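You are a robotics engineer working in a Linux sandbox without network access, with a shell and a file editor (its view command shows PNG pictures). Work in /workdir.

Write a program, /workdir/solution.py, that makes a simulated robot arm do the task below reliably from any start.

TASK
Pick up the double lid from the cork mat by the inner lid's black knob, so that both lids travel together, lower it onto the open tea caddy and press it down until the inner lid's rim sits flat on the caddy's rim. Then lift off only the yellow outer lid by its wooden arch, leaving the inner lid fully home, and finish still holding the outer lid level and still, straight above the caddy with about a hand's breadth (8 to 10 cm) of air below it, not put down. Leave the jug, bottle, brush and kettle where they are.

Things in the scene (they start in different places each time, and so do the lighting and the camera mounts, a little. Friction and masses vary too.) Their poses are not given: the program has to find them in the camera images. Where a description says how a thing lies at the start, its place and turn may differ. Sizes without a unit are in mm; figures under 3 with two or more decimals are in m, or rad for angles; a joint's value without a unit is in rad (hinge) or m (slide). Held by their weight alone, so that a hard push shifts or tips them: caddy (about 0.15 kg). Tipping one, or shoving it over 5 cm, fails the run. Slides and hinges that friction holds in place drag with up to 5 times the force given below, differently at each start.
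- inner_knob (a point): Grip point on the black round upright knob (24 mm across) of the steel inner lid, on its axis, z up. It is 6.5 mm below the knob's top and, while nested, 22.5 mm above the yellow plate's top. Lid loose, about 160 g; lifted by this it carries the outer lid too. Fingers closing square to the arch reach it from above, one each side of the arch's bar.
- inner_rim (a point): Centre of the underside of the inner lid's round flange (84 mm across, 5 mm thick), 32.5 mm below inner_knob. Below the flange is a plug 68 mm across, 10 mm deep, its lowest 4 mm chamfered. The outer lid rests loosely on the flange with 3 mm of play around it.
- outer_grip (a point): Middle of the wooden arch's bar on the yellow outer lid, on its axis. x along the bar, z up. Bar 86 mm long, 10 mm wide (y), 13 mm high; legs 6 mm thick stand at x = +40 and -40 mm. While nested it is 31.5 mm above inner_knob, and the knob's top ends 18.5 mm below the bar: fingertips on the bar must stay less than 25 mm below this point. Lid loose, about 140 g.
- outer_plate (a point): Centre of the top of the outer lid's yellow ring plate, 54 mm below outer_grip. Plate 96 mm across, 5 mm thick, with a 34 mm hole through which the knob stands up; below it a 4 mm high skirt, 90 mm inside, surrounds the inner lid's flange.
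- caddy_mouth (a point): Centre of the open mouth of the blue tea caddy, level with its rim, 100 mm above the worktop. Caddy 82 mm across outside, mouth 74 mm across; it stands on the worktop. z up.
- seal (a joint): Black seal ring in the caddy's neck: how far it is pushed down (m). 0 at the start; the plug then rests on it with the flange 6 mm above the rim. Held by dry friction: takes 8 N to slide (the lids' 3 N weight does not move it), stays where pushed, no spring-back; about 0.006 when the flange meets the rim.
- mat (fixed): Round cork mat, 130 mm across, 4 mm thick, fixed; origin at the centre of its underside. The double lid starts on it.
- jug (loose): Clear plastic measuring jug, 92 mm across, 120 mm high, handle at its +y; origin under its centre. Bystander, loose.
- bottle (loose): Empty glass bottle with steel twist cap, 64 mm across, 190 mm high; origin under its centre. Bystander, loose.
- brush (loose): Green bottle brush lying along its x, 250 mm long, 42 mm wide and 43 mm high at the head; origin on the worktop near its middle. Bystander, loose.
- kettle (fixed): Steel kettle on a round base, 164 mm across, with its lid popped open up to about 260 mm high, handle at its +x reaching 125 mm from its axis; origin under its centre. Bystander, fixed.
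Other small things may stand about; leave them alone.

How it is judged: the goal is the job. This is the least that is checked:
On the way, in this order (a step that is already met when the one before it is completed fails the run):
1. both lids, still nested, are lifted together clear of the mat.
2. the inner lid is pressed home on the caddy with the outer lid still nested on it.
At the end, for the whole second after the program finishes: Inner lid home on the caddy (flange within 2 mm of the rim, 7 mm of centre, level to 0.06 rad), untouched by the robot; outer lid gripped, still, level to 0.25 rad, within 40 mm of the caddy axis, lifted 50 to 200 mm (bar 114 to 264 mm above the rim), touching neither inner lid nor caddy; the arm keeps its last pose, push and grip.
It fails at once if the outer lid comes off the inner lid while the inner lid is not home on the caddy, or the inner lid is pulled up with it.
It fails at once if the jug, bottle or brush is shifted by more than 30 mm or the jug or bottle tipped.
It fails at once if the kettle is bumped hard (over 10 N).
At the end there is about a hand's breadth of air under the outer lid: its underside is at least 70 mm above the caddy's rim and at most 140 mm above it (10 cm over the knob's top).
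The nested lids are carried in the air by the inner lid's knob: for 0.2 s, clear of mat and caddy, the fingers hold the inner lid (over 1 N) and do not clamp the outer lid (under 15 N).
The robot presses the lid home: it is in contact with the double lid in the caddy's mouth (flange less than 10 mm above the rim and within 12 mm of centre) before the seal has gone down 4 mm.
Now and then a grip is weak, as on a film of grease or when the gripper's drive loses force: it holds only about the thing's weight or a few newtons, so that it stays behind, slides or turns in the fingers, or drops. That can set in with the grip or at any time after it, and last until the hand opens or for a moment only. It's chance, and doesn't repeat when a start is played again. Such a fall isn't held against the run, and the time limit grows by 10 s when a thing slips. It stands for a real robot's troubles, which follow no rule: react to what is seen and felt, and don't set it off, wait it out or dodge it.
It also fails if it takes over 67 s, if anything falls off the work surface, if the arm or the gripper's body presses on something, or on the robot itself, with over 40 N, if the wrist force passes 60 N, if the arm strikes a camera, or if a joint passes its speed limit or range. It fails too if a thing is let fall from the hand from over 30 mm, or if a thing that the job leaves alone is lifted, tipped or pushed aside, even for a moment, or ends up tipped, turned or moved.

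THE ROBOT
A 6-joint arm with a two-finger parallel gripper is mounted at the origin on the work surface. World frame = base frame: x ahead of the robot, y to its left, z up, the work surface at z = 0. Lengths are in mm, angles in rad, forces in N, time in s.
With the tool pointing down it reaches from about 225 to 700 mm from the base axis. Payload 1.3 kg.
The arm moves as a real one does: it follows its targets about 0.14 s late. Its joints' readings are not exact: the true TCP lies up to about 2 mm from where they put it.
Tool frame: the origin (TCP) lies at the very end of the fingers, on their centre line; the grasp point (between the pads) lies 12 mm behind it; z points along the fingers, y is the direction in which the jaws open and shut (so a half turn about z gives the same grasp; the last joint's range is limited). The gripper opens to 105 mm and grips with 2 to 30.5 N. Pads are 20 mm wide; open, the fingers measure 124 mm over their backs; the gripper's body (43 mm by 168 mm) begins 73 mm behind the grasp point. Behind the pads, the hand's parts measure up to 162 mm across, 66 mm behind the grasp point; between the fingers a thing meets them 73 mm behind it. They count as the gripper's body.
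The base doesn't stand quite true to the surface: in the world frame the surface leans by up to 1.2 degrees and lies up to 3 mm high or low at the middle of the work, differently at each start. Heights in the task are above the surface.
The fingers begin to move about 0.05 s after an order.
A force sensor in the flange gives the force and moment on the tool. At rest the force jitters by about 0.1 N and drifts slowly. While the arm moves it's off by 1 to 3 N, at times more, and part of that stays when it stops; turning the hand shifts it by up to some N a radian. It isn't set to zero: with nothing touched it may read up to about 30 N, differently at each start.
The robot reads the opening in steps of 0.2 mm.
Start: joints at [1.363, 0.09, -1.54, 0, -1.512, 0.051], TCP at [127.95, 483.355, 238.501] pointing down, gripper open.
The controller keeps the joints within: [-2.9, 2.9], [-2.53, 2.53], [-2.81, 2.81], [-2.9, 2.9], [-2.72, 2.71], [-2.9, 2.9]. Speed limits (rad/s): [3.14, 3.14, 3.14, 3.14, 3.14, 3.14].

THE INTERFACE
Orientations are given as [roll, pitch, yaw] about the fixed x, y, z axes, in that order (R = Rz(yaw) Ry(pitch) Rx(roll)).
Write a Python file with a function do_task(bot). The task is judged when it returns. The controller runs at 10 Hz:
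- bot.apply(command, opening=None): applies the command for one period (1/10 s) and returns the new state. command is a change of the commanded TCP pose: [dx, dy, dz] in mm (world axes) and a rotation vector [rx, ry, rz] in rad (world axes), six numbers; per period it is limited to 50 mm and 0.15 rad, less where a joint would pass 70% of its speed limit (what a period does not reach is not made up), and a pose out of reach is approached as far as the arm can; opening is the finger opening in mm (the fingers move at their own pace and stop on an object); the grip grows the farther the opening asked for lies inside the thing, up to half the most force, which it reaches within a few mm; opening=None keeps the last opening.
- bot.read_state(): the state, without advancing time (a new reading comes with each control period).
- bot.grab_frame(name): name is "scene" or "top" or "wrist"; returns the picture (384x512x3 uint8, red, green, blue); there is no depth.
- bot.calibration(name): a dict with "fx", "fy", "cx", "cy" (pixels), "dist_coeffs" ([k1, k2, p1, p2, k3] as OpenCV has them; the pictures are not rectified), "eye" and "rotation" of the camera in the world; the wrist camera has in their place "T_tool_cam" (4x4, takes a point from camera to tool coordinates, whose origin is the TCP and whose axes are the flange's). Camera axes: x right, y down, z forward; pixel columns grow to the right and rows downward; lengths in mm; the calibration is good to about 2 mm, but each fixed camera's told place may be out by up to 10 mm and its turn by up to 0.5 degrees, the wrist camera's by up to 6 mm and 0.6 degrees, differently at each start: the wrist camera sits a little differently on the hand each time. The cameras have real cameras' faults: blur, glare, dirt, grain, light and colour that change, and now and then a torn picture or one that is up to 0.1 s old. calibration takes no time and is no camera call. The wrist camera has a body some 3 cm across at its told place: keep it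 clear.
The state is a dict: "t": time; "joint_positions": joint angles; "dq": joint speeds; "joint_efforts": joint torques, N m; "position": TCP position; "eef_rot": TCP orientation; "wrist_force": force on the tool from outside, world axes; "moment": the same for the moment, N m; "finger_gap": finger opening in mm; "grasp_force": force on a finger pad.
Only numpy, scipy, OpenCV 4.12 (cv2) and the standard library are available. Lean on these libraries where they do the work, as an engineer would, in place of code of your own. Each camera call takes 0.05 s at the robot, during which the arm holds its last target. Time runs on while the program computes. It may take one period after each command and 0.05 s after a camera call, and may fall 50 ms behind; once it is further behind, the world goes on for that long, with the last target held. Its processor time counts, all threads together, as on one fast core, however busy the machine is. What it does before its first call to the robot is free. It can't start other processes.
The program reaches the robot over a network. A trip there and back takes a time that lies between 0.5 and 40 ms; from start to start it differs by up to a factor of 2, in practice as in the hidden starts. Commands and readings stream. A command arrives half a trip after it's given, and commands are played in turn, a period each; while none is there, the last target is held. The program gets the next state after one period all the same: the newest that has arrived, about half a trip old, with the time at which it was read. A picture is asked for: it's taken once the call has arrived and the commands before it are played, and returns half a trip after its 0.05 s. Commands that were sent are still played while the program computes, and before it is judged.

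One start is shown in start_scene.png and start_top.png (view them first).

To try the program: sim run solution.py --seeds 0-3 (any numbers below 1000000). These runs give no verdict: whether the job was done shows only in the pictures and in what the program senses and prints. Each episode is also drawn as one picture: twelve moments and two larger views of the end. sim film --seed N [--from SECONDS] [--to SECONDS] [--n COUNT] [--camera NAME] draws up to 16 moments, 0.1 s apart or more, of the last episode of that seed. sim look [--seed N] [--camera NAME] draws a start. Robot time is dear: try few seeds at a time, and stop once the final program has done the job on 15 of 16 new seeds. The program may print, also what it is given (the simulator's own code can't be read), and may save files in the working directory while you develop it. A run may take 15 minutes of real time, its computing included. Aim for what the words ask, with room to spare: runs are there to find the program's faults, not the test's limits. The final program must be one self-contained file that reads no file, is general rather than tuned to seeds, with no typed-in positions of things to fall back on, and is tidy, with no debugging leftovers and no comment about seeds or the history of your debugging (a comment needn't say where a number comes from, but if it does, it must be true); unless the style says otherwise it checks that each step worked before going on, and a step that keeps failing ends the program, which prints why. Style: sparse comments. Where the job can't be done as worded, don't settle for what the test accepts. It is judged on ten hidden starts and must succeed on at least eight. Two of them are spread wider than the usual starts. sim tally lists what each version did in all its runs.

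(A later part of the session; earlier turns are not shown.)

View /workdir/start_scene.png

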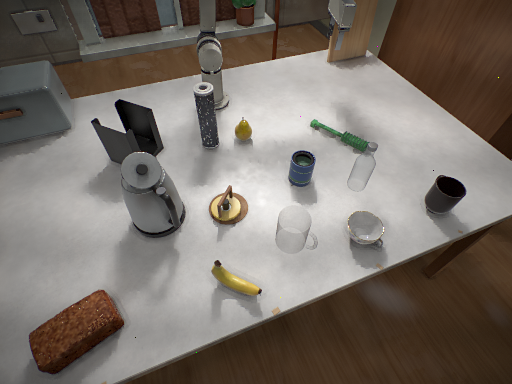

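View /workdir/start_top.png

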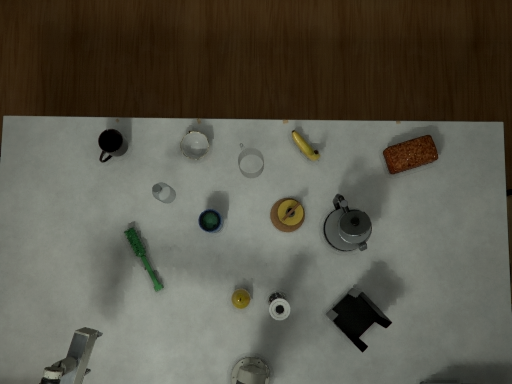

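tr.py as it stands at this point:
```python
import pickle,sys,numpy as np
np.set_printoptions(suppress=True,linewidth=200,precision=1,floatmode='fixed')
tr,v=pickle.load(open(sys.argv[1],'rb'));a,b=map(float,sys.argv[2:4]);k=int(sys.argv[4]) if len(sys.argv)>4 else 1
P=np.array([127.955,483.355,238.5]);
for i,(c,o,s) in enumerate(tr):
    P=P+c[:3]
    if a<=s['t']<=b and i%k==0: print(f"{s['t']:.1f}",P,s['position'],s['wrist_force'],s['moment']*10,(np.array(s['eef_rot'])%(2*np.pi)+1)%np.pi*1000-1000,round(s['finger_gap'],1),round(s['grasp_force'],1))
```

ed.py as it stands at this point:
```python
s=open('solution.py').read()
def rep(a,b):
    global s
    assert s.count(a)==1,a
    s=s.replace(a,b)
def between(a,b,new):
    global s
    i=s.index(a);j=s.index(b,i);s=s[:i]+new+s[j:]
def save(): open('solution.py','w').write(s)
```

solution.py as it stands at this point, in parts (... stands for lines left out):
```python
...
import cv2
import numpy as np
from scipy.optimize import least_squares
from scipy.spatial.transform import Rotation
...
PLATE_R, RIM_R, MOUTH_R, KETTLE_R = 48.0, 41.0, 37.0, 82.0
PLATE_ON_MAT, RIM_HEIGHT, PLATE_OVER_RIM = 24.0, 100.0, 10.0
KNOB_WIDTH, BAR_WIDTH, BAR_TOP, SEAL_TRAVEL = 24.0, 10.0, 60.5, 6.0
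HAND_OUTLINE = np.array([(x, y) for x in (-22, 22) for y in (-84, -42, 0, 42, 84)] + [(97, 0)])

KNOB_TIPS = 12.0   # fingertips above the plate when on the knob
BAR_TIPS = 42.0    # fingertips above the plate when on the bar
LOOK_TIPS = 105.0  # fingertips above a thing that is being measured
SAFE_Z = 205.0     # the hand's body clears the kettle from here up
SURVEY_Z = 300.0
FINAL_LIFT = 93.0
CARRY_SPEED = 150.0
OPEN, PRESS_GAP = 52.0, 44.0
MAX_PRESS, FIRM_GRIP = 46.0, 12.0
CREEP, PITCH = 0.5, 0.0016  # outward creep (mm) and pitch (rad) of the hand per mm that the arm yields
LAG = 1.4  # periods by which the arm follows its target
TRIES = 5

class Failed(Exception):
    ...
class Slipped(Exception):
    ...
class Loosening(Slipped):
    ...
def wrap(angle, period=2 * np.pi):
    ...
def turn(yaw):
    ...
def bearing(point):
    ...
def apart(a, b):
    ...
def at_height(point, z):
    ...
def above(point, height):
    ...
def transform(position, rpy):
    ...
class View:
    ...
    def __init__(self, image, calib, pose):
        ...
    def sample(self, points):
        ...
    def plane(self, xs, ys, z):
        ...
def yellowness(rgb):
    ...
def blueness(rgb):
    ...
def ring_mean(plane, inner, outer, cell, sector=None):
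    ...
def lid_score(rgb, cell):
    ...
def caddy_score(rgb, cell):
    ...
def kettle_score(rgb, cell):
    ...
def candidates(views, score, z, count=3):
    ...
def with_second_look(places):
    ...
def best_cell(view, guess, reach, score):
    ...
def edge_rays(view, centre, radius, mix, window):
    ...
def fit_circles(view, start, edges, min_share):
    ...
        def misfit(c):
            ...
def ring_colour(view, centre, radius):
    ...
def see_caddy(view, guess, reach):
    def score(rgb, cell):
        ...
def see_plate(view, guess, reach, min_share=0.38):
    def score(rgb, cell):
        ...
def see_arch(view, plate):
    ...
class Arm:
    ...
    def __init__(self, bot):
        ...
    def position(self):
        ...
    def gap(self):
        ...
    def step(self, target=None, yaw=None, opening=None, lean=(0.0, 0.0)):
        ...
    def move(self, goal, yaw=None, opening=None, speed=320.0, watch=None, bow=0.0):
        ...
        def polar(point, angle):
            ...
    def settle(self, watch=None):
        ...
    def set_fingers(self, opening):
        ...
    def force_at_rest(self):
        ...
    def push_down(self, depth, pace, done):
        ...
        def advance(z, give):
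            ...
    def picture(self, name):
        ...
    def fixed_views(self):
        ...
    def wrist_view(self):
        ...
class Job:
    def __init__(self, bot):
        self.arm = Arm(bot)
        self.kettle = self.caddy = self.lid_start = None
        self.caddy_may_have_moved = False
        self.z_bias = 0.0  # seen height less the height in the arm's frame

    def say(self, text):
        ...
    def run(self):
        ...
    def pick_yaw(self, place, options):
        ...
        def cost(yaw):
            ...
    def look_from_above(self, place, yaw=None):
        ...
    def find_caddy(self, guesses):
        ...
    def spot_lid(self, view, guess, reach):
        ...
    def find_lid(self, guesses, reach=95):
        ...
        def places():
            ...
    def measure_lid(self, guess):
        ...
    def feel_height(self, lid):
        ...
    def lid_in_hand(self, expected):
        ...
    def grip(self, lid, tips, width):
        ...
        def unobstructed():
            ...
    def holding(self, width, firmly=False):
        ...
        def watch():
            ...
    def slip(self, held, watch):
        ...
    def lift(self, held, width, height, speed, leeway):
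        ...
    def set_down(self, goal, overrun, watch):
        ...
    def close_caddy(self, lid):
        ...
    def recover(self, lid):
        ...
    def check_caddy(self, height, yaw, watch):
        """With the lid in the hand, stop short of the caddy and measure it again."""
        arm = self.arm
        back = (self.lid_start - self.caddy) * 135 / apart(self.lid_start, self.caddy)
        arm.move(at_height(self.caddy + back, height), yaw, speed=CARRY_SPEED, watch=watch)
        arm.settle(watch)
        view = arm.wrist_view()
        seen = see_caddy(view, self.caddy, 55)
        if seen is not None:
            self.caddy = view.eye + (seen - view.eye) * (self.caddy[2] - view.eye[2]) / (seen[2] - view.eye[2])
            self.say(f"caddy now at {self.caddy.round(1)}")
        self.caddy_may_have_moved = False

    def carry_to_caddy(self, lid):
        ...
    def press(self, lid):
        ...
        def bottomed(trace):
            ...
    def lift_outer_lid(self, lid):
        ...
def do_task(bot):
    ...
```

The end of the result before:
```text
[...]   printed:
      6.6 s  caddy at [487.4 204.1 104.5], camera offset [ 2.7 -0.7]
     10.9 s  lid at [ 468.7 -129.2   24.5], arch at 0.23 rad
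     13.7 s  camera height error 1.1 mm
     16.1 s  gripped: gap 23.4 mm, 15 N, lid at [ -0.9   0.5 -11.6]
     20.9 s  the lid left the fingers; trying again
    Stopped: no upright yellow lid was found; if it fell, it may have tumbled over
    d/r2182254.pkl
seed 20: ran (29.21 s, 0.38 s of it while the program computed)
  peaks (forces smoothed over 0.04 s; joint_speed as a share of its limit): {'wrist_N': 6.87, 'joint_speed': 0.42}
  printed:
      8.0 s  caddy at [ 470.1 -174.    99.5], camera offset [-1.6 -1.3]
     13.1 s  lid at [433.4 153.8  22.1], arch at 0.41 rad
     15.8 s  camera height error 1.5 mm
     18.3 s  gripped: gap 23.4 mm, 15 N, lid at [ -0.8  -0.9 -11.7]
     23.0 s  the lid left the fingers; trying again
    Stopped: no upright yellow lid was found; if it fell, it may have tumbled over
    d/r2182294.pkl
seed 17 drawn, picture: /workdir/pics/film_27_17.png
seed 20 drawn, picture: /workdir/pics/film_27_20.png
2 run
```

```bash
cd /workdir; python3 tr.py d/r2182294.pkl 22.4 23.3; python3 tr.py d/r2176373.pkl 29.9 30.8; sim film --seed 20 --from 22.6 --to 23.3 --n 8 --camera wrist;  python3 - <<'E'
import pickle,cv2,numpy as np
rows=[]
for f in ('d/r2182254.pkl','d/r2182294.pkl'):
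    tr,vs=pickle.load(open(f,'rb'));rows.append(vs[10][1])
cv2.imwrite('m.png',np.hstack(rows)[...,::-1])
E
```

View /workdir/m.png

View /workdir/pics/part_2_20.png

```text
22.4 [471.2  51.4 162.8] [467.0  68.0 162.8] [24.6 -5.4  0.8] [-1.3 -2.6  5.4] [ -0.1  -0.0 211.3] 23.4 15.2
22.5 [474.1  38.4 162.8] [470.2  55.7 162.8] [24.1 -5.2  1.9] [-1.4 -2.7  5.4] [ -0.1  -0.0 184.3] 23.4 15.2
22.6 [476.7  25.0 162.8] [473.2  42.8 162.8] [25.0 -5.2  0.3] [-1.4 -2.7  5.5] [ -0.1  -0.0 156.6] 23.4 15.2
22.7 [478.9  11.3 162.8] [476.1  29.6 163.3] [24.6 -5.9  3.6] [-1.4 -2.6  5.5] [ -0.2  -1.0 128.2] 26.5 0.0
22.8 [480.7  -2.6 162.8] [479.3  16.1 164.5] [25.0 -5.6  4.5] [-1.4 -2.5  5.6] [-0.2 -3.8 99.5] 29.6 0.0
22.9 [482.2 -16.5 162.8] [480.9   2.3 164.1] [25.1 -5.4  3.7] [-1.5 -2.4  5.5] [-0.2 -2.8 70.5] 26.3 0.0
23.0 [483.2 -30.5 162.8] [482.1 -11.6 163.5] [25.5 -5.5  3.7] [-1.4 -2.4  5.5] [-0.2 -1.5 41.4] 17.4 0.0
23.1 [483.2 -30.5 162.8] [483.0 -24.3 163.1] [25.6 -6.4  3.5] [-1.9 -2.4  5.5] [-0.2 -0.7 15.1] 20.1 0.0
23.2 [483.2 -30.5 162.8] [483.2 -29.4 162.9] [25.1 -6.7  3.7] [-1.7 -2.4  5.7] [-0.2 -0.2  4.4] 39.2 0.0
29.9 [516.4 108.3 162.1] [519.7 130.7 163.0] [ 7.9 24.5 -8.2] [-12.5   4.5   2.9] [   0.6   -0.9 -245.8] 23.4 15.2
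30.0 [512.9  88.6 162.1] [517.4 113.9 162.6] [ 7.9 25.3 -8.4] [-12.5   4.3   2.9] [   0.3   -0.3 -246.4] 23.4 15.2
30.1 [508.3  67.6 162.1] [514.3  95.0 162.5] [ 6.7 25.6 -8.1] [-12.8   4.2   3.1] [   0.2   -0.1 -246.7] 23.4 15.2
30.2 [502.5  45.8 162.1] [510.3  74.6 163.0] [ 8.1 24.8 -6.4] [-12.6   4.5   2.9] [   0.5   -0.9 -247.0] 26.5 0.0
30.3 [495.5  23.9 162.1] [505.6  53.3 164.1] [ 7.9 24.1 -5.7] [-12.7   4.6   2.9] [   1.4   -3.2 -247.1] 29.6 0.0
30.4 [487.4   2.4 162.1] [499.1  31.5 164.3] [ 7.4 24.5 -5.6] [-12.9   4.6   3.0] [   1.4   -3.5 -247.3] 26.3 0.0
30.5 [478.6 -18.1 162.1] [491.5   9.9 164.2] [ 7.0 24.3 -6.3] [-12.8   4.5   2.9] [   1.2   -3.5 -247.4] 17.4 0.0
30.6 [478.6 -18.1 162.1] [483.7  -9.1 164.3] [ 6.9 23.4 -5.6] [-13.5   4.8   3.0] [   0.6   -3.5 -249.3] 20.1 0.0
30.7 [478.6 -18.1 162.1] [480.3 -16.6 164.0] [ 7.2 24.6 -5.9] [-13.1   4.7   3.0] [   0.6   -3.4 -249.4] 39.2 0.0
picture: /workdir/pics/part_2_20.png
```

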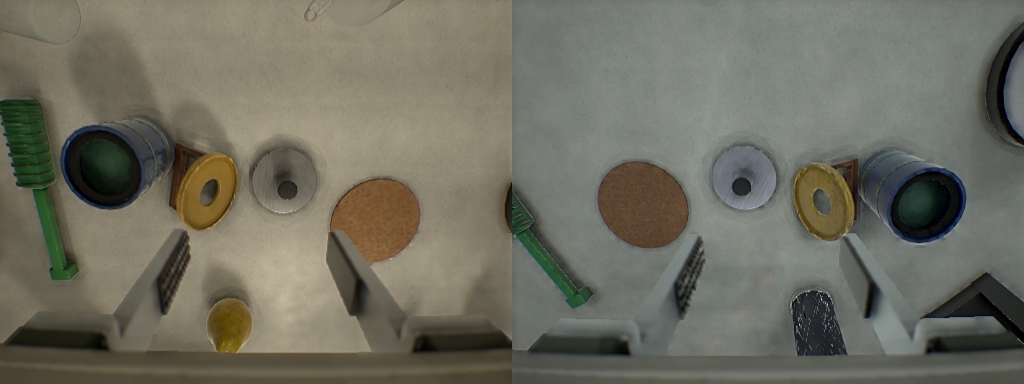

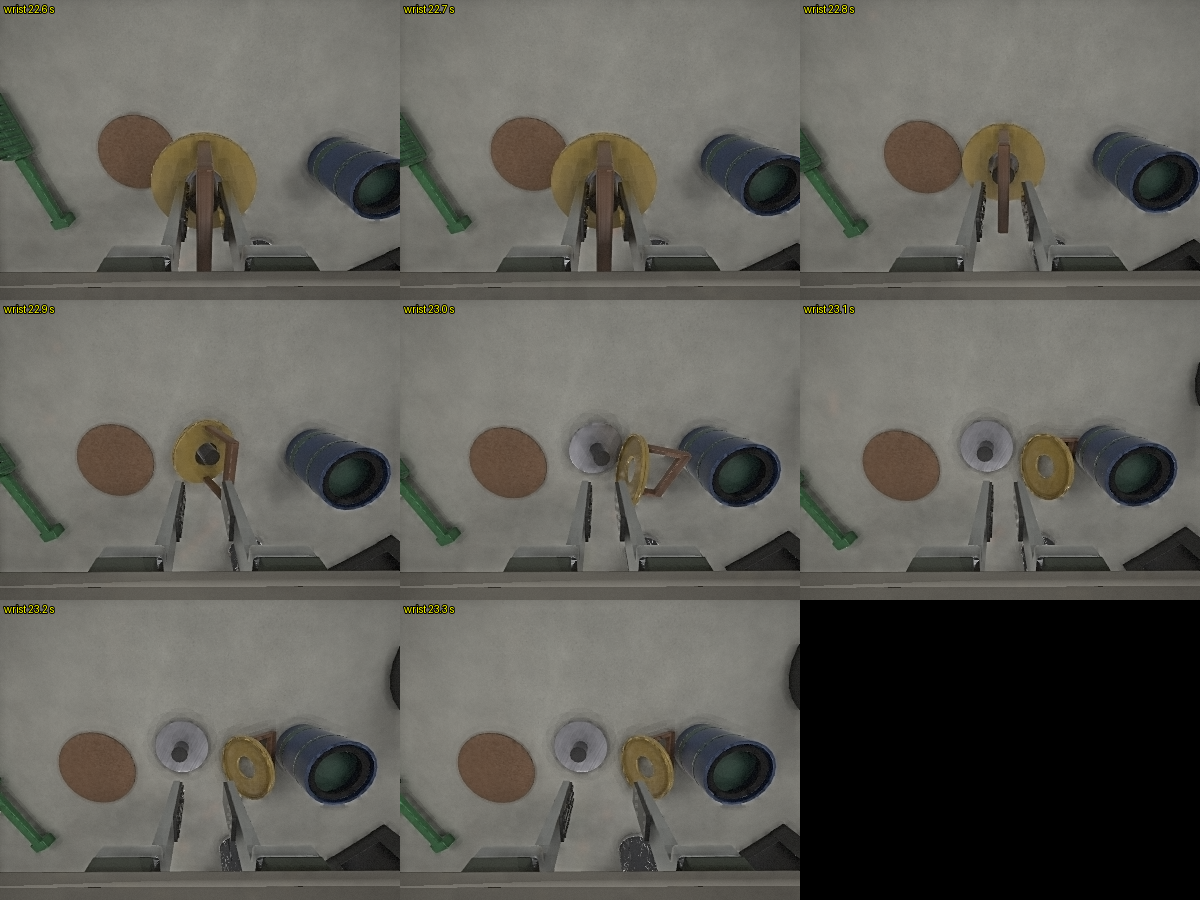

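```bash
cd /workdir; sed -i 's/^CARRY_SPEED = 150.0/CARRY_SPEED = 270.0/' solution.py; (cat solution.py wrap.py fault.py; echo "NK=4;ZB=999") > f2.py; sim run f2.py --seeds 13; sed -n 1,35p solution.py; python3 -m pyflakes solution.py 2>&1 | head -3; awk 'length>120' solution.py
```

```text
seed 13: ran (46.4 s, 0.46 s of it while the program computed)
  peaks (forces smoothed over 0.04 s; joint_speed as a share of its limit): {'wrist_N': 16.74, 'joint_speed': 0.42}
  printed:
      7.7 s  caddy at [567.   10.1 100.1], camera offset [-0.2 -5.2]
     11.8 s  lid at [632.7 170.   25.5], arch at 0.20 rad
     14.6 s  camera height error 0.6 mm
     17.1 s  gripped: gap 23.4 mm, 15 N, lid at [ -1.7  -0.8 -12. ]
     20.6 s  the lid left the fingers; trying again
     24.9 s  lid at [623.4 140.8  24.5], arch at 0.30 rad
     26.8 s  gripped: gap 23.4 mm, 15 N, lid at [ -0.8   2.9 -11.7]
     30.7 s  caddy now at [567.2   7.8 100.1]
     34.5 s  lid set in the mouth, -0.3 mm from the expected height
     40.6 s  lid at [566.9  10.5 109.1], arch at 0.02 rad
     40.6 s  pressed 6.0 mm with 17 N, flange seen -1.0 mm above the rim
     42.2 s  gripped: gap 9.8 mm, 15 N, lid at [ -0.3   0.7 -43.8]
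     45.0 s  done: inner lid home, outer lid held above it
    d/r2183596.pkl
seed 13 drawn, picture: /workdir/pics/film_28_13.png
1 run
"""Put the double lid on the tea caddy, press it home and lift the outer lid off."""
import cv2
import numpy as np
from scipy.optimize import least_squares
from scipy.spatial.transform import Rotation

cv2.setNumThreads(1)

# Sizes in mm. A lid's place is the centre of the yellow plate's top, the caddy's that of its mouth.
PLATE_R, RIM_R, MOUTH_R, KETTLE_R = 48.0, 41.0, 37.0, 82.0
PLATE_ON_MAT, RIM_HEIGHT, PLATE_OVER_RIM = 24.0, 100.0, 10.0
KNOB_WIDTH, BAR_WIDTH, BAR_TOP, SEAL_TRAVEL = 24.0, 10.0, 60.5, 6.0
HAND_OUTLINE = np.array([(x, y) for x in (-22, 22) for y in (-84, -42, 0, 42, 84)] + [(97, 0)])

KNOB_TIPS = 12.0   # fingertips above the plate when on the knob
BAR_TIPS = 42.0    # fingertips above the plate when on the bar
LOOK_TIPS = 105.0  # fingertips above a thing that is being measured
SAFE_Z = 205.0     # the hand's body clears the kettle from here up
SURVEY_Z = 300.0
FINAL_LIFT = 93.0
CARRY_SPEED = 270.0
OPEN, PRESS_GAP = 52.0, 44.0
MAX_PRESS, FIRM_GRIP = 46.0, 12.0
CREEP, PITCH = 0.5, 0.0016  # outward creep (mm) and pitch (rad) of the hand per mm that the arm yields
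LAG = 1.4  # periods by which the arm follows its target
TRIES = 5


class Failed(Exception):
    """The job cannot go on."""


class Slipped(Exception):
    """The thing in the hand is no longer held properly."""
```

```bash
cd /workdir; python3 - <<'E'
from ed import rep,between,save
between("            self.caddy = view.eye +","        self.caddy_may_have_moved = False\n\n    def carry",'''            seen = view.eye + (seen - view.eye) * (self.caddy[2] - view.eye[2]) / (seen[2] - view.eye[2])
            # This slanted view is the less exact one, so only a clear shift counts.
            if apart(seen, self.caddy) > 3.5:
                self.caddy = seen
                self.say(f"caddy now at {seen.round(1)}")
''')
save()
E
sim run solution.py --seeds 1000-1007
```

```text
seed 1000: ran (38.8 s, 0.28 s of it while the program computed)
  peaks (forces smoothed over 0.04 s; joint_speed as a share of its limit): {'wrist_N': 16.52, 'joint_speed': 0.42}
  printed:
      8.8 s  caddy at [ 480.6 -285.7   97.9], camera offset [ 0.6 -1.8]
     13.5 s  lid at [530.7 173.6  17. ], arch at -0.89 rad
     16.2 s  camera height error -0.4 mm
     18.7 s  gripped: gap 23.4 mm, 15 N, lid at [ -0.3  -1.8 -14.1]
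     27.0 s  lid set in the mouth, +2.5 mm from the expected height
     33.0 s  lid at [ 481.7 -283.6  108.5], arch at -3.01 rad
     33.0 s  pressed 6.1 mm with 16 N, flange seen 0.6 mm above the rim
     34.6 s  gripped: gap 9.8 mm, 15 N, lid at [  0.8   1.5 -44.6]
     37.5 s  done: inner lid home, outer lid held above it
seed 1001: ran (36.98 s, 0.27 s of it while the program computed)
  peaks (forces smoothed over 0.04 s; joint_speed as a share of its limit): {'wrist_N': 18.12, 'joint_speed': 0.42}
  printed:
      7.8 s  caddy at [617.3  64.6  96.2], camera offset [-4.1 -5. ]
     12.2 s  lid at [ 509.8 -260.4   19.8], arch at -0.07 rad
     14.8 s  camera height error -2.1 mm
     17.3 s  gripped: gap 23.4 mm, 15 N, lid at [ -0.1   0.8 -14. ]
     25.2 s  lid set in the mouth, +0.1 mm from the expected height
     31.3 s  lid at [616.7  64.8 105.9], arch at 0.15 rad
     31.3 s  pressed 6.1 mm with 17 N, flange seen -0.3 mm above the rim
     32.8 s  gripped: gap 9.8 mm, 15 N, lid at [  0.2   0.6 -45.3]
     35.7 s  done: inner lid home, outer lid held above it
seed 1002: ran (36.52 s, 0.16 s of it while the program computed)
  peaks (forces smoothed over 0.04 s; joint_speed as a share of its limit): {'wrist_N': 15.62, 'joint_speed': 0.42}
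  printed:
      8.3 s  caddy at [590.7 -96.6 103.8], camera offset [-1.4 -1.4]
     12.2 s  lid at [470.4 154.4  26.9], arch at -0.86 rad
     15.0 s  camera height error 3.3 mm
     17.5 s  gripped: gap 23.4 mm, 15 N, lid at [ 1.1 -1.5 -9.8]
     24.8 s  lid set in the mouth, -0.4 mm from the expected height
     30.8 s  lid at [590.2 -97.9 111.9], arch at -0.17 rad
     30.8 s  pressed 6.1 mm with 14 N, flange seen -1.9 mm above the rim
     32.4 s  gripped: gap 9.8 mm, 15 N, lid at [  0.6  -0.4 -41.4]
     35.2 s  done: inner lid home, outer lid held above it
seed 1003: ran (34.73 s, 0.39 s of it while the program computed)
  peaks (forces smoothed over 0.04 s; joint_speed as a share of its limit): {'wrist_N': 18.45, 'joint_speed': 0.42}
  printed:
      7.0 s  caddy at [433.8  76.2  97.3], camera offset [-4.2 -1.2]
     11.1 s  lid at [619.  -96.   21.9], arch at -0.01 rad
     13.5 s  camera height error -1.9 mm
     15.9 s  gripped: gap 23.4 mm, 15 N, lid at [ -0.5  -0.3 -14. ]
     23.2 s  lid set in the mouth, +1.1 mm from the expected height
     29.0 s  lid at [433.3  76.  107.5], arch at 0.22 rad
     29.0 s  pressed 6.1 mm with 17 N, flange seen 0.2 mm above the rim
     30.6 s  gripped: gap 9.8 mm, 15 N, lid at [ -0.1   0.1 -45.9]
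     33.4 s  done: inner lid home, outer lid held above it
seed 1004: ran (41.23 s, 0.62 s of it while the program computed)
  peaks (forces smoothed over 0.04 s; joint_speed as a share of its limit): {'wrist_N': 18.84, 'joint_speed': 0.42}
  printed:
      7.1 s  caddy at [457.3 126.9 101.2], camera offset [-4.4 -2. ]
     11.3 s  lid at [457.1 -99.5  24.5], arch at 0.36 rad
     14.3 s  camera height error 3.5 mm
     16.8 s  gripped: gap 23.4 mm, 15 N, lid at [-0.1  0.7 -8.9]
     23.6 s  lid set in the mouth, +0.5 mm from the expected height
     29.7 s  lid at [455.9 126.5 111.1], arch at 0.29 rad
     29.7 s  pressed 6.1 mm with 18 N, flange seen -0.1 mm above the rim
     31.3 s  gripped: gap 9.8 mm, 15 N, lid at [  0.    0.8 -41.2]
     33.3 s  the grip went weak; trying again
     35.5 s  lid at [456.4 127.9 111.1], arch at 0.29 rad
     37.0 s  gripped: gap 9.8 mm, 15 N, lid at [ -0.    0.8 -41.3]
     39.9 s  done: inner lid home, outer lid held above it
seed 1005: ran (40.88 s, 0.46 s of it while the program computed)
  peaks (forces smoothed over 0.04 s; joint_speed as a share of its limit): {'wrist_N': 14.57, 'joint_speed': 0.42}
  printed:
      6.9 s  caddy at [436.3 140.  100.1], camera offset [ 4.1 -1.9]
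     11.7 s  lid at [ 656.  -168.8   21.5], arch at 0.02 rad
     14.6 s  camera height error 1.2 mm
     17.1 s  gripped: gap 23.4 mm, 15 N, lid at [ -2.1  -1.1 -12.3]
     24.8 s  lid set in the mouth, +2.3 mm from the expected height
     30.4 s  lid at [435.2 139.  110.6], arch at 0.34 rad
     30.4 s  pressed 6.1 mm with 13 N, flange seen 0.6 mm above the rim
     32.0 s  gripped: gap 10.0 mm, 6 N, lid at [ -0.9   0.6 -43.5]
     33.0 s  the grip went weak; trying again
     35.1 s  lid at [434.9 140.2 110.8], arch at 0.34 rad
     36.7 s  gripped: gap 9.8 mm, 15 N, lid at [ -0.8   0.5 -43.6]
     39.6 s  done: inner lid home, outer lid held above it
seed 1006: ran (39.63 s, 0.34 s of it while the program computed)
  peaks (forces smoothed over 0.04 s; joint_speed as a share of its limit): {'wrist_N': 16.31, 'joint_speed': 0.42}
  printed:
      8.1 s  caddy at [544.1 -95.9  91. ], camera offset [3.2 1.3]
     11.9 s  lid at [434.3  75.3  18.4], arch at -0.42 rad
     14.0 s  camera height error -6.1 mm
     16.4 s  gripped: gap 23.9 mm, 5 N, lid at [ -0.   -0.1 -18.2]
     17.4 s  the grip went weak; trying again
     19.7 s  lid at [434.7  75.9  18.5], arch at -0.42 rad
     21.6 s  gripped: gap 23.7 mm, 15 N, lid at [  0.2  -0.2 -18.4]
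     28.1 s  lid set in the mouth, +0.4 mm from the expected height
     34.0 s  lid at [543.2 -96.2  99.8], arch at -0.18 rad
     34.0 s  pressed 6.0 mm with 15 N, flange seen -1.3 mm above the rim
     35.5 s  gripped: gap 9.8 mm, 15 N, lid at [ -0.2   0.5 -50.8]
     38.3 s  done: inner lid home, outer lid held above it
seed 1007: ran (36.4 s, 0.37 s of it while the program computed)
  peaks (forces smoothed over 0.04 s; joint_speed as a share of its limit): {'wrist_N': 18.09, 'joint_speed': 0.42}
  printed:
      8.2 s  caddy at [ 519.6 -160.7   93.5], camera offset [3.6 1.3]
     12.9 s  lid at [425.6  89.4  16.6], arch at 0.10 rad
     15.2 s  camera height error -3.2 mm
     17.7 s  gripped: gap 23.4 mm, 15 N, lid at [ -0.9  -0.5 -15.5]
     24.6 s  lid set in the mouth, +1.0 mm from the expected height
     30.7 s  lid at [ 518.1 -160.6  103.2], arch at -0.30 rad
     30.7 s  pressed 6.1 mm with 17 N, flange seen -0.4 mm above the rim
     32.2 s  gripped: gap 9.8 mm, 15 N, lid at [ -0.2  -0.5 -46.5]
     35.1 s  done: inner lid home, outer lid held above it
seed 1000 drawn, picture: /workdir/pics/film_36_1000.png
seed 1001 drawn, picture: /workdir/pics/film_36_1001.png
seed 1002 drawn, picture: /workdir/pics/film_36_1002.png
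seed 1003 drawn, picture: /workdir/pics/film_36_1003.png
seed 1004 drawn, picture: /workdir/pics/film_36_1004.png
seed 1005 drawn, picture: /workdir/pics/film_36_1005.png
seed 1006 drawn, picture: /workdir/pics/film_36_1006.png
seed 1007 drawn, picture: /workdir/pics/film_36_1007.png
8 run
```

View /workdir/pics/film_36_1000.png

```bash
cd /workdir; sim run solution.py --seeds 1008-1015; sim tally
```

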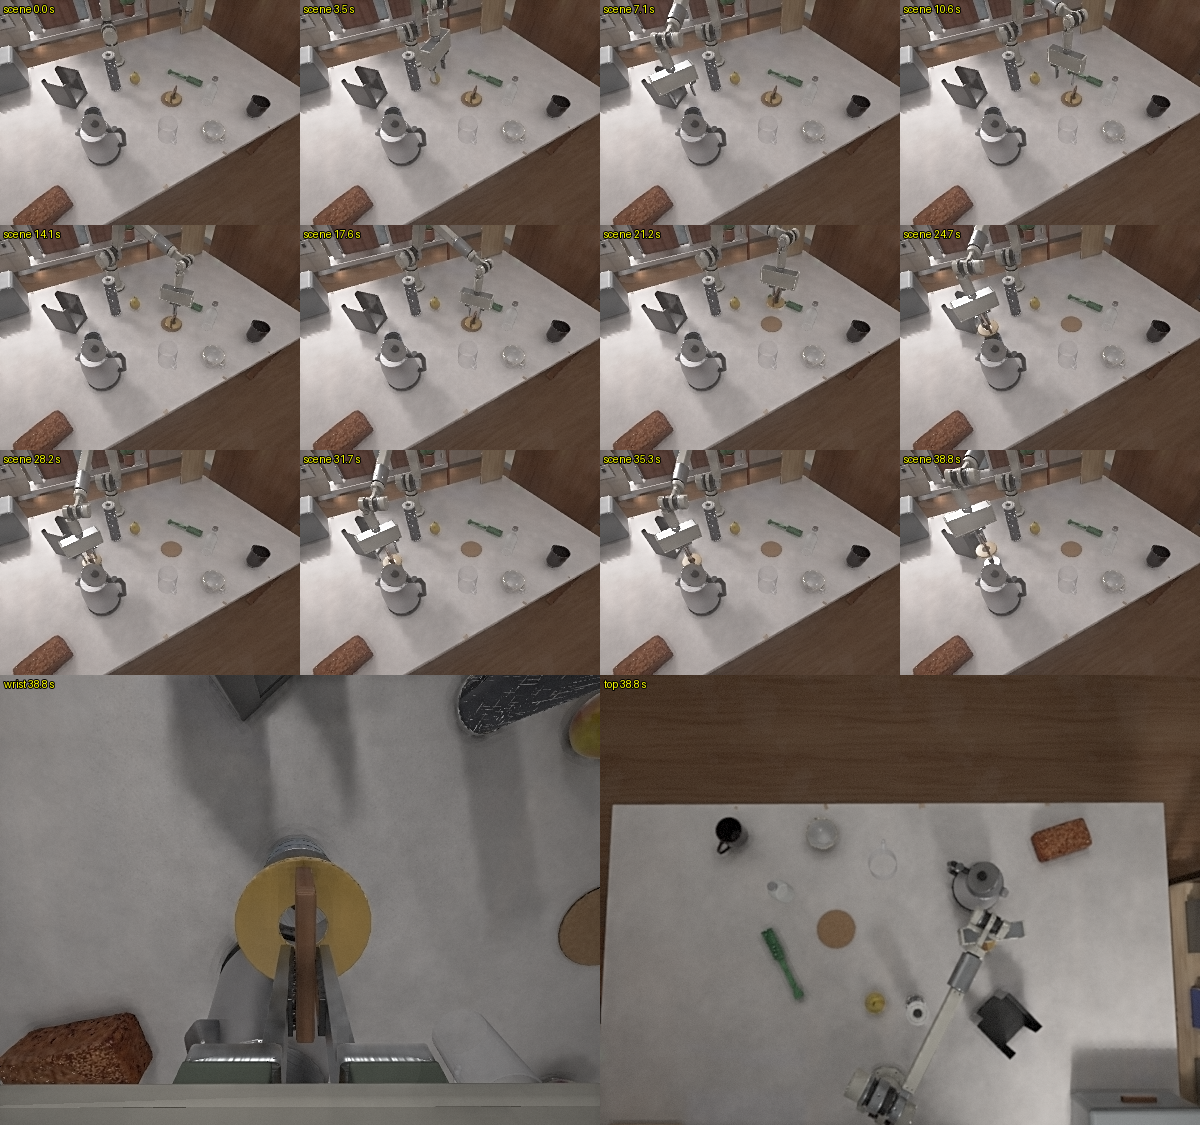

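```text
seed 1008: ran (40.33 s, 0.28 s of it while the program computed)
  peaks (forces smoothed over 0.04 s; joint_speed as a share of its limit): {'wrist_N': 17.35, 'joint_speed': 0.42}
  printed:
      9.0 s  caddy at [ 646.3 -145.9  101.9], camera offset [0.1 1.7]
     14.7 s  lid at [402.4 284.   29.7], arch at 0.08 rad
     17.6 s  camera height error 3.0 mm
     20.1 s  gripped: gap 23.4 mm, 15 N, lid at [-0.3 -0.5 -9.9]
     28.6 s  lid set in the mouth, +1.6 mm from the expected height
     34.5 s  lid at [ 645.  -145.9  111.3], arch at -0.22 rad
     34.5 s  pressed 6.1 mm with 17 N, flange seen -0.6 mm above the rim
     36.1 s  gripped: gap 9.8 mm, 15 N, lid at [  0.2   0.2 -42. ]
     39.0 s  done: inner lid home, outer lid held above it
seed 1009: ran (34.49 s, 0.29 s of it while the program computed)
  peaks (forces smoothed over 0.04 s; joint_speed as a share of its limit): {'wrist_N': 19.51, 'joint_speed': 0.42}
  printed:
      6.9 s  caddy at [492.1 115.1  95.9], camera offset [-4.8  1.8]
     11.6 s  lid at [575.7 -14.1  20.2], arch at 0.86 rad
     13.9 s  camera height error -3.7 mm
     16.4 s  gripped: gap 23.4 mm, 15 N, lid at [  1.3   0.1 -15. ]
     22.8 s  lid set in the mouth, +0.6 mm from the expected height
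     28.8 s  lid at [491.3 115.1 106.1], arch at 0.30 rad
     28.8 s  pressed 6.1 mm with 19 N, flange seen 0.2 mm above the rim
     30.3 s  gripped: gap 9.8 mm, 15 N, lid at [  0.4   0.2 -46.6]
     33.2 s  done: inner lid home, outer lid held above it
seed 1010: ran (35.98 s, 0.2 s of it while the program computed)
  peaks (forces smoothed over 0.04 s; joint_speed as a share of its limit): {'wrist_N': 18.75, 'joint_speed': 0.42}
  printed:
      8.1 s  caddy at [628.9 -46.6  93.4], camera offset [-0.8 -2.8]
     12.9 s  lid at [490.3  90.3  19.7], arch at 0.65 rad
     15.2 s  camera height error -6.1 mm
     17.7 s  gripped: gap 23.4 mm, 15 N, lid at [ -1.3   0.5 -18.9]
     24.2 s  lid set in the mouth, +0.4 mm from the expected height
     30.2 s  lid at [628.1 -46.4 101.9], arch at -0.04 rad
     30.2 s  pressed 6.1 mm with 18 N, flange seen -1.5 mm above the rim
     31.7 s  gripped: gap 9.8 mm, 15 N, lid at [ -0.4   0.3 -51.3]
     34.7 s  done: inner lid home, outer lid held above it
seed 1011: ran (39.12 s, 0.3 s of it while the program computed)
  peaks (forces smoothed over 0.04 s; joint_speed as a share of its limit): {'wrist_N': 19.44, 'joint_speed': 0.42}
  printed:
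      8.3 s  caddy at [ 389.7 -257.7   94.2], camera offset [-1.8 -0.9]
     13.9 s  lid at [496.1 199.4  23.3], arch at -0.27 rad
     16.3 s  camera height error -2.9 mm
     18.8 s  gripped: gap 23.4 mm, 15 N, lid at [ -0.6  -0.8 -16.2]
     27.5 s  lid set in the mouth, +0.3 mm from the expected height
     33.5 s  lid at [ 388.7 -259.2  102.9], arch at 0.15 rad
     33.5 s  pressed 6.1 mm with 19 N, flange seen -1.4 mm above the rim
     35.0 s  gripped: gap 9.8 mm, 15 N, lid at [ -0.6   0.4 -48.2]
     37.8 s  done: inner lid home, outer lid held above it
seed 1012: ran (33.99 s, 0.26 s of it while the program computed)
  peaks (forces smoothed over 0.04 s; joint_speed as a share of its limit): {'wrist_N': 17.55, 'joint_speed': 0.42}
  printed:
      6.5 s  caddy at [415.2 199.1  97.6], camera offset [-3.1  3.6]
     10.4 s  lid at [561.6 -16.4  25.3], arch at -0.32 rad
     13.0 s  camera height error -1.0 mm
     15.5 s  gripped: gap 23.4 mm, 15 N, lid at [ -0.1  -1.  -12.3]
     22.4 s  lid set in the mouth, -0.3 mm from the expected height
     28.2 s  lid at [414.7 198.5 107.1], arch at 0.36 rad
     28.2 s  pressed 6.1 mm with 17 N, flange seen -0.6 mm above the rim
     29.8 s  gripped: gap 9.8 mm, 15 N, lid at [ -0.4  -1.  -44. ]
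     32.7 s  done: inner lid home, outer lid held above it
seed 1013: ran (36.88 s, 0.29 s of it while the program computed)
  peaks (forces smoothed over 0.04 s; joint_speed as a share of its limit): {'wrist_N': 18.41, 'joint_speed': 0.43}
  printed:
      7.5 s  caddy at [618.3 150.   98.5], camera offset [-1.5  1.9]
     12.6 s  lid at [ 552.3 -116.8   22.4], arch at 1.06 rad
     15.3 s  camera height error 0.7 mm
     17.8 s  gripped: gap 23.7 mm, 15 N, lid at [  0.2   1.2 -11.1]
     25.1 s  lid set in the mouth, -0.3 mm from the expected height
     31.1 s  lid at [617.  150.3 108.2], arch at 0.29 rad
     31.1 s  pressed 6.1 mm with 17 N, flange seen -0.3 mm above the rim
     32.7 s  gripped: gap 9.8 mm, 15 N, lid at [ -0.1   0.9 -44. ]
     35.6 s  done: inner lid home, outer lid held above it
seed 1014: ran (38.48 s, 0.47 s of it while the program computed)
  peaks (forces smoothed over 0.04 s; joint_speed as a share of its limit): {'wrist_N': 17.04, 'joint_speed': 0.5}
  printed:
      8.8 s  caddy at [ 640.9 -160.8   97.3], camera offset [-3.8 -1.3]
     13.6 s  lid at [563.9 153.1  20.6], arch at 0.02 rad
     16.3 s  camera height error 0.4 mm
     18.8 s  gripped: gap 23.4 mm, 15 N, lid at [  0.2  -1.  -11.4]
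     26.6 s  lid set in the mouth, +1.2 mm from the expected height
     32.7 s  lid at [ 641.9 -162.5  108.8], arch at 1.63 rad
     32.7 s  pressed 6.1 mm with 16 N, flange seen 1.5 mm above the rim
     34.2 s  gripped: gap 9.8 mm, 15 N, lid at [  0.3  -0.8 -42.8]
     37.2 s  done: inner lid home, outer lid held above it
seed 1015: ran (37.62 s, 0.28 s of it while the program computed)
  peaks (forces smoothed over 0.04 s; joint_speed as a share of its limit): {'wrist_N': 17.09, 'joint_speed': 0.42}
  printed:
      8.5 s  caddy at [ 388.9 -263.1   92. ], camera offset [-1.6 -5.1]
     13.8 s  lid at [542.7  39.4  23.6], arch at 0.09 rad
     16.4 s  camera height error -1.5 mm
     18.9 s  gripped: gap 23.4 mm, 15 N, lid at [  0.2  -0.3 -13.3]
     26.1 s  lid set in the mouth, +1.5 mm from the expected height
     31.9 s  lid at [ 387.3 -263.   102.3], arch at -0.58 rad
     31.9 s  pressed 6.1 mm with 16 N, flange seen 0.3 mm above the rim
     33.4 s  gripped: gap 9.8 mm, 15 N, lid at [  0.1  -0.1 -45.4]
     36.3 s  done: inner lid home, outer lid held above it
seed 1008 drawn, picture: /workdir/pics/film_44_1008.png
seed 1009 drawn, picture: /workdir/pics/film_44_1009.png
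seed 1010 drawn, picture: /workdir/pics/film_44_1010.png
seed 1011 drawn, picture: /workdir/pics/film_44_1011.png
seed 1012 drawn, picture: /workdir/pics/film_44_1012.png
seed 1013 drawn, picture: /workdir/pics/film_44_1013.png
seed 1014 drawn, picture: /workdir/pics/film_44_1014.png
seed 1015 drawn, picture: /workdir/pics/film_44_1015.png
8 run
version 1, ex0.py: 1 runs, on seeds 0; peak wrist force 0 N, highest fall 0 mm, largest shift of a thing to be left alone 0 mm
version 2, ex1.py: 1 runs, on seeds 0; peak wrist force 1 N, highest fall 0 mm, largest shift of a thing to be left alone 0 mm
version 3, dbg.py: 1 runs, on seeds 0; peak wrist force 38 N, highest fall 0 mm, largest shift of a thing to be left alone 0 mm
version 4, dbg.py: 5 runs, on seeds 1-5; peak wrist force 19 N, highest fall 1 mm, largest shift of a thing to be left alone 0 mm
version 5, dbg.py: 6 runs, on seeds 6-11; peak wrist force 18 N, highest fall 1 mm, largest shift of a thing to be left alone 0 mm
version 6, dbg.py: 6 runs, on seeds 16,29,35,37,39,41; peak wrist force 19 N, highest fall 1 mm, largest shift of a thing to be left alone 0 mm
version 7, f1.py: 1 runs, on seeds 12; peak wrist force 49 N, highest fall 82 mm, largest shift of a thing to be left alone 0 mm
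version 8, f2.py: 2 runs, on seeds 13-14; peak wrist force 18 N, highest fall 94 mm, largest shift of a thing to be left alone 0 mm
version 9, f2.py: 2 runs, on seeds 17,20; peak wrist force 8 N, highest fall 102 mm, largest shift of a thing to be left alone 0 mm
version 10, f2.py: 2 runs, on seeds 17,20; peak wrist force 7 N, highest fall 104 mm, largest shift of a thing to be left alone 0 mm
version 11, f2.py: 1 runs, on seeds 13; peak wrist force 17 N, highest fall 83 mm, largest shift of a thing to be left alone 0 mm
version 12, solution.py as it stands: 16 runs, on seeds 1000-1015; peak wrist force 20 N, highest fall 1 mm, largest shift of a thing to be left alone 0 mm
```

```bash
cd /workdir; python3 - <<'E'
import cv2,glob,numpy as np
t=[]
for s in range(1000,1016):
    im=cv2.imread(glob.glob(f'pics/film_*_{s}.png')[0])
    t.append(np.hstack([cv2.resize(im[450:620,940:1160],(330,255),interpolation=cv2.INTER_CUBIC),im[800:1055,200:410]]))
cv2.imwrite('m.png',np.vstack([np.hstack(t[4*r:4*r+4]) for r in range(4)]))
E
grep -n "#" solution.py; grep -nE "seed|open\(|pickle" solution.py
```

View /workdir/m.png

```text
9:# Sizes in mm. A lid's place is the centre of the yellow plate's top, the caddy's that of its mouth.
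15:KNOB_TIPS = 12.0   # fingertips above the plate when on the knob
16:BAR_TIPS = 42.0    # fingertips above the plate when on the bar
17:LOOK_TIPS = 105.0  # fingertips above a thing that is being measured
18:SAFE_Z = 205.0     # the hand's body clears the kettle from here up
24:CREEP, PITCH = 0.5, 0.0016  # outward creep (mm) and pitch (rad) of the hand per mm that the arm yields
25:LAG = 1.4  # periods by which the arm follows its target
72:# ---------------------------------------------------------------- vision
255:# ---------------------------------------------------------------- robot
331:            # The arm is springy: uncorrected, the hand creeps outward under load and drags the lid along.
366:# ---------------------------------------------------------------- the job
373:        self.z_bias = 0.0  # seen height less the height in the arm's frame
438:            # Taken for a plate on the caddy, the round mat comes out well below the rim.
511:        # Closing no further than this, fingers that lose the knob cannot catch the bar.
540:            # The bow offsets the inward jog that joint friction causes as the arm starts to rise.
606:            # This slanted view is the less exact one, so only a clear shift counts.
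```

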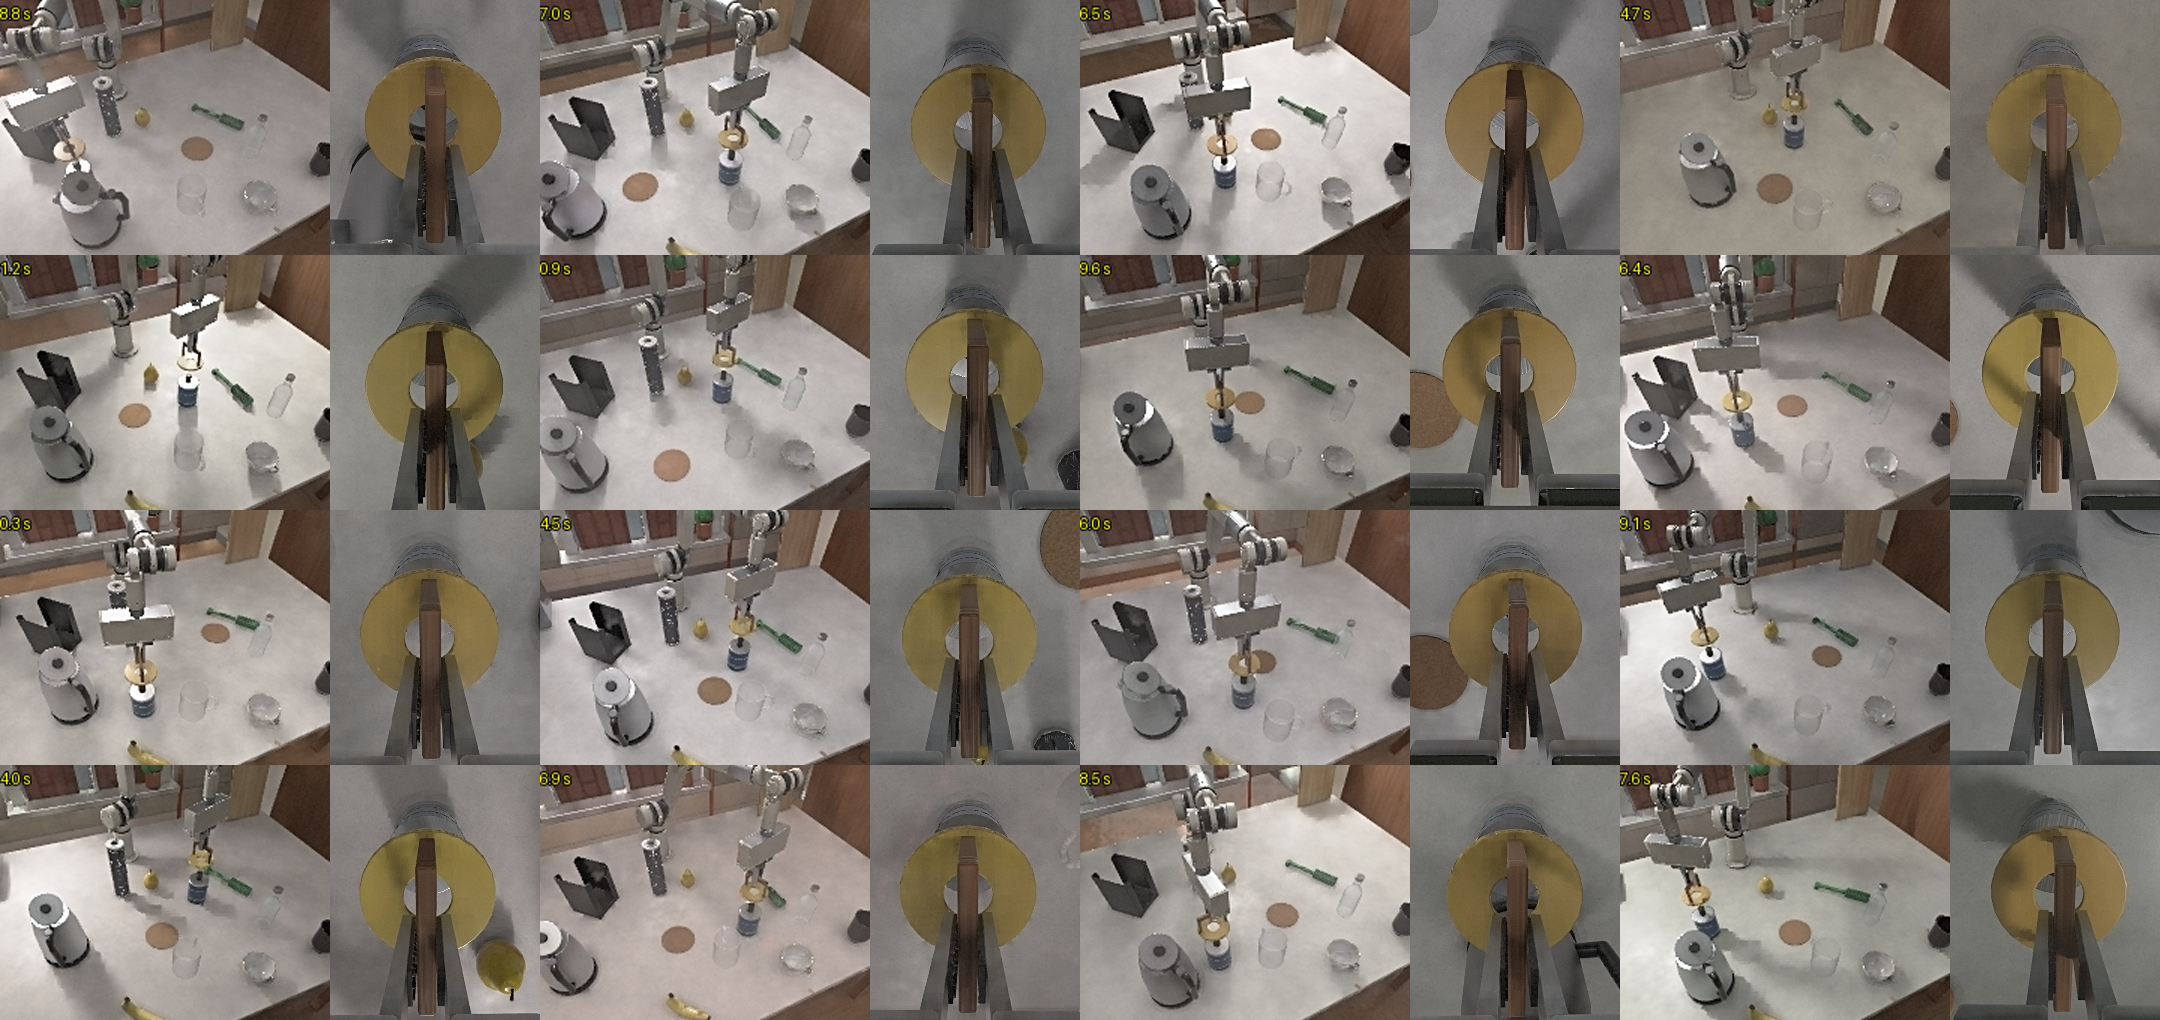

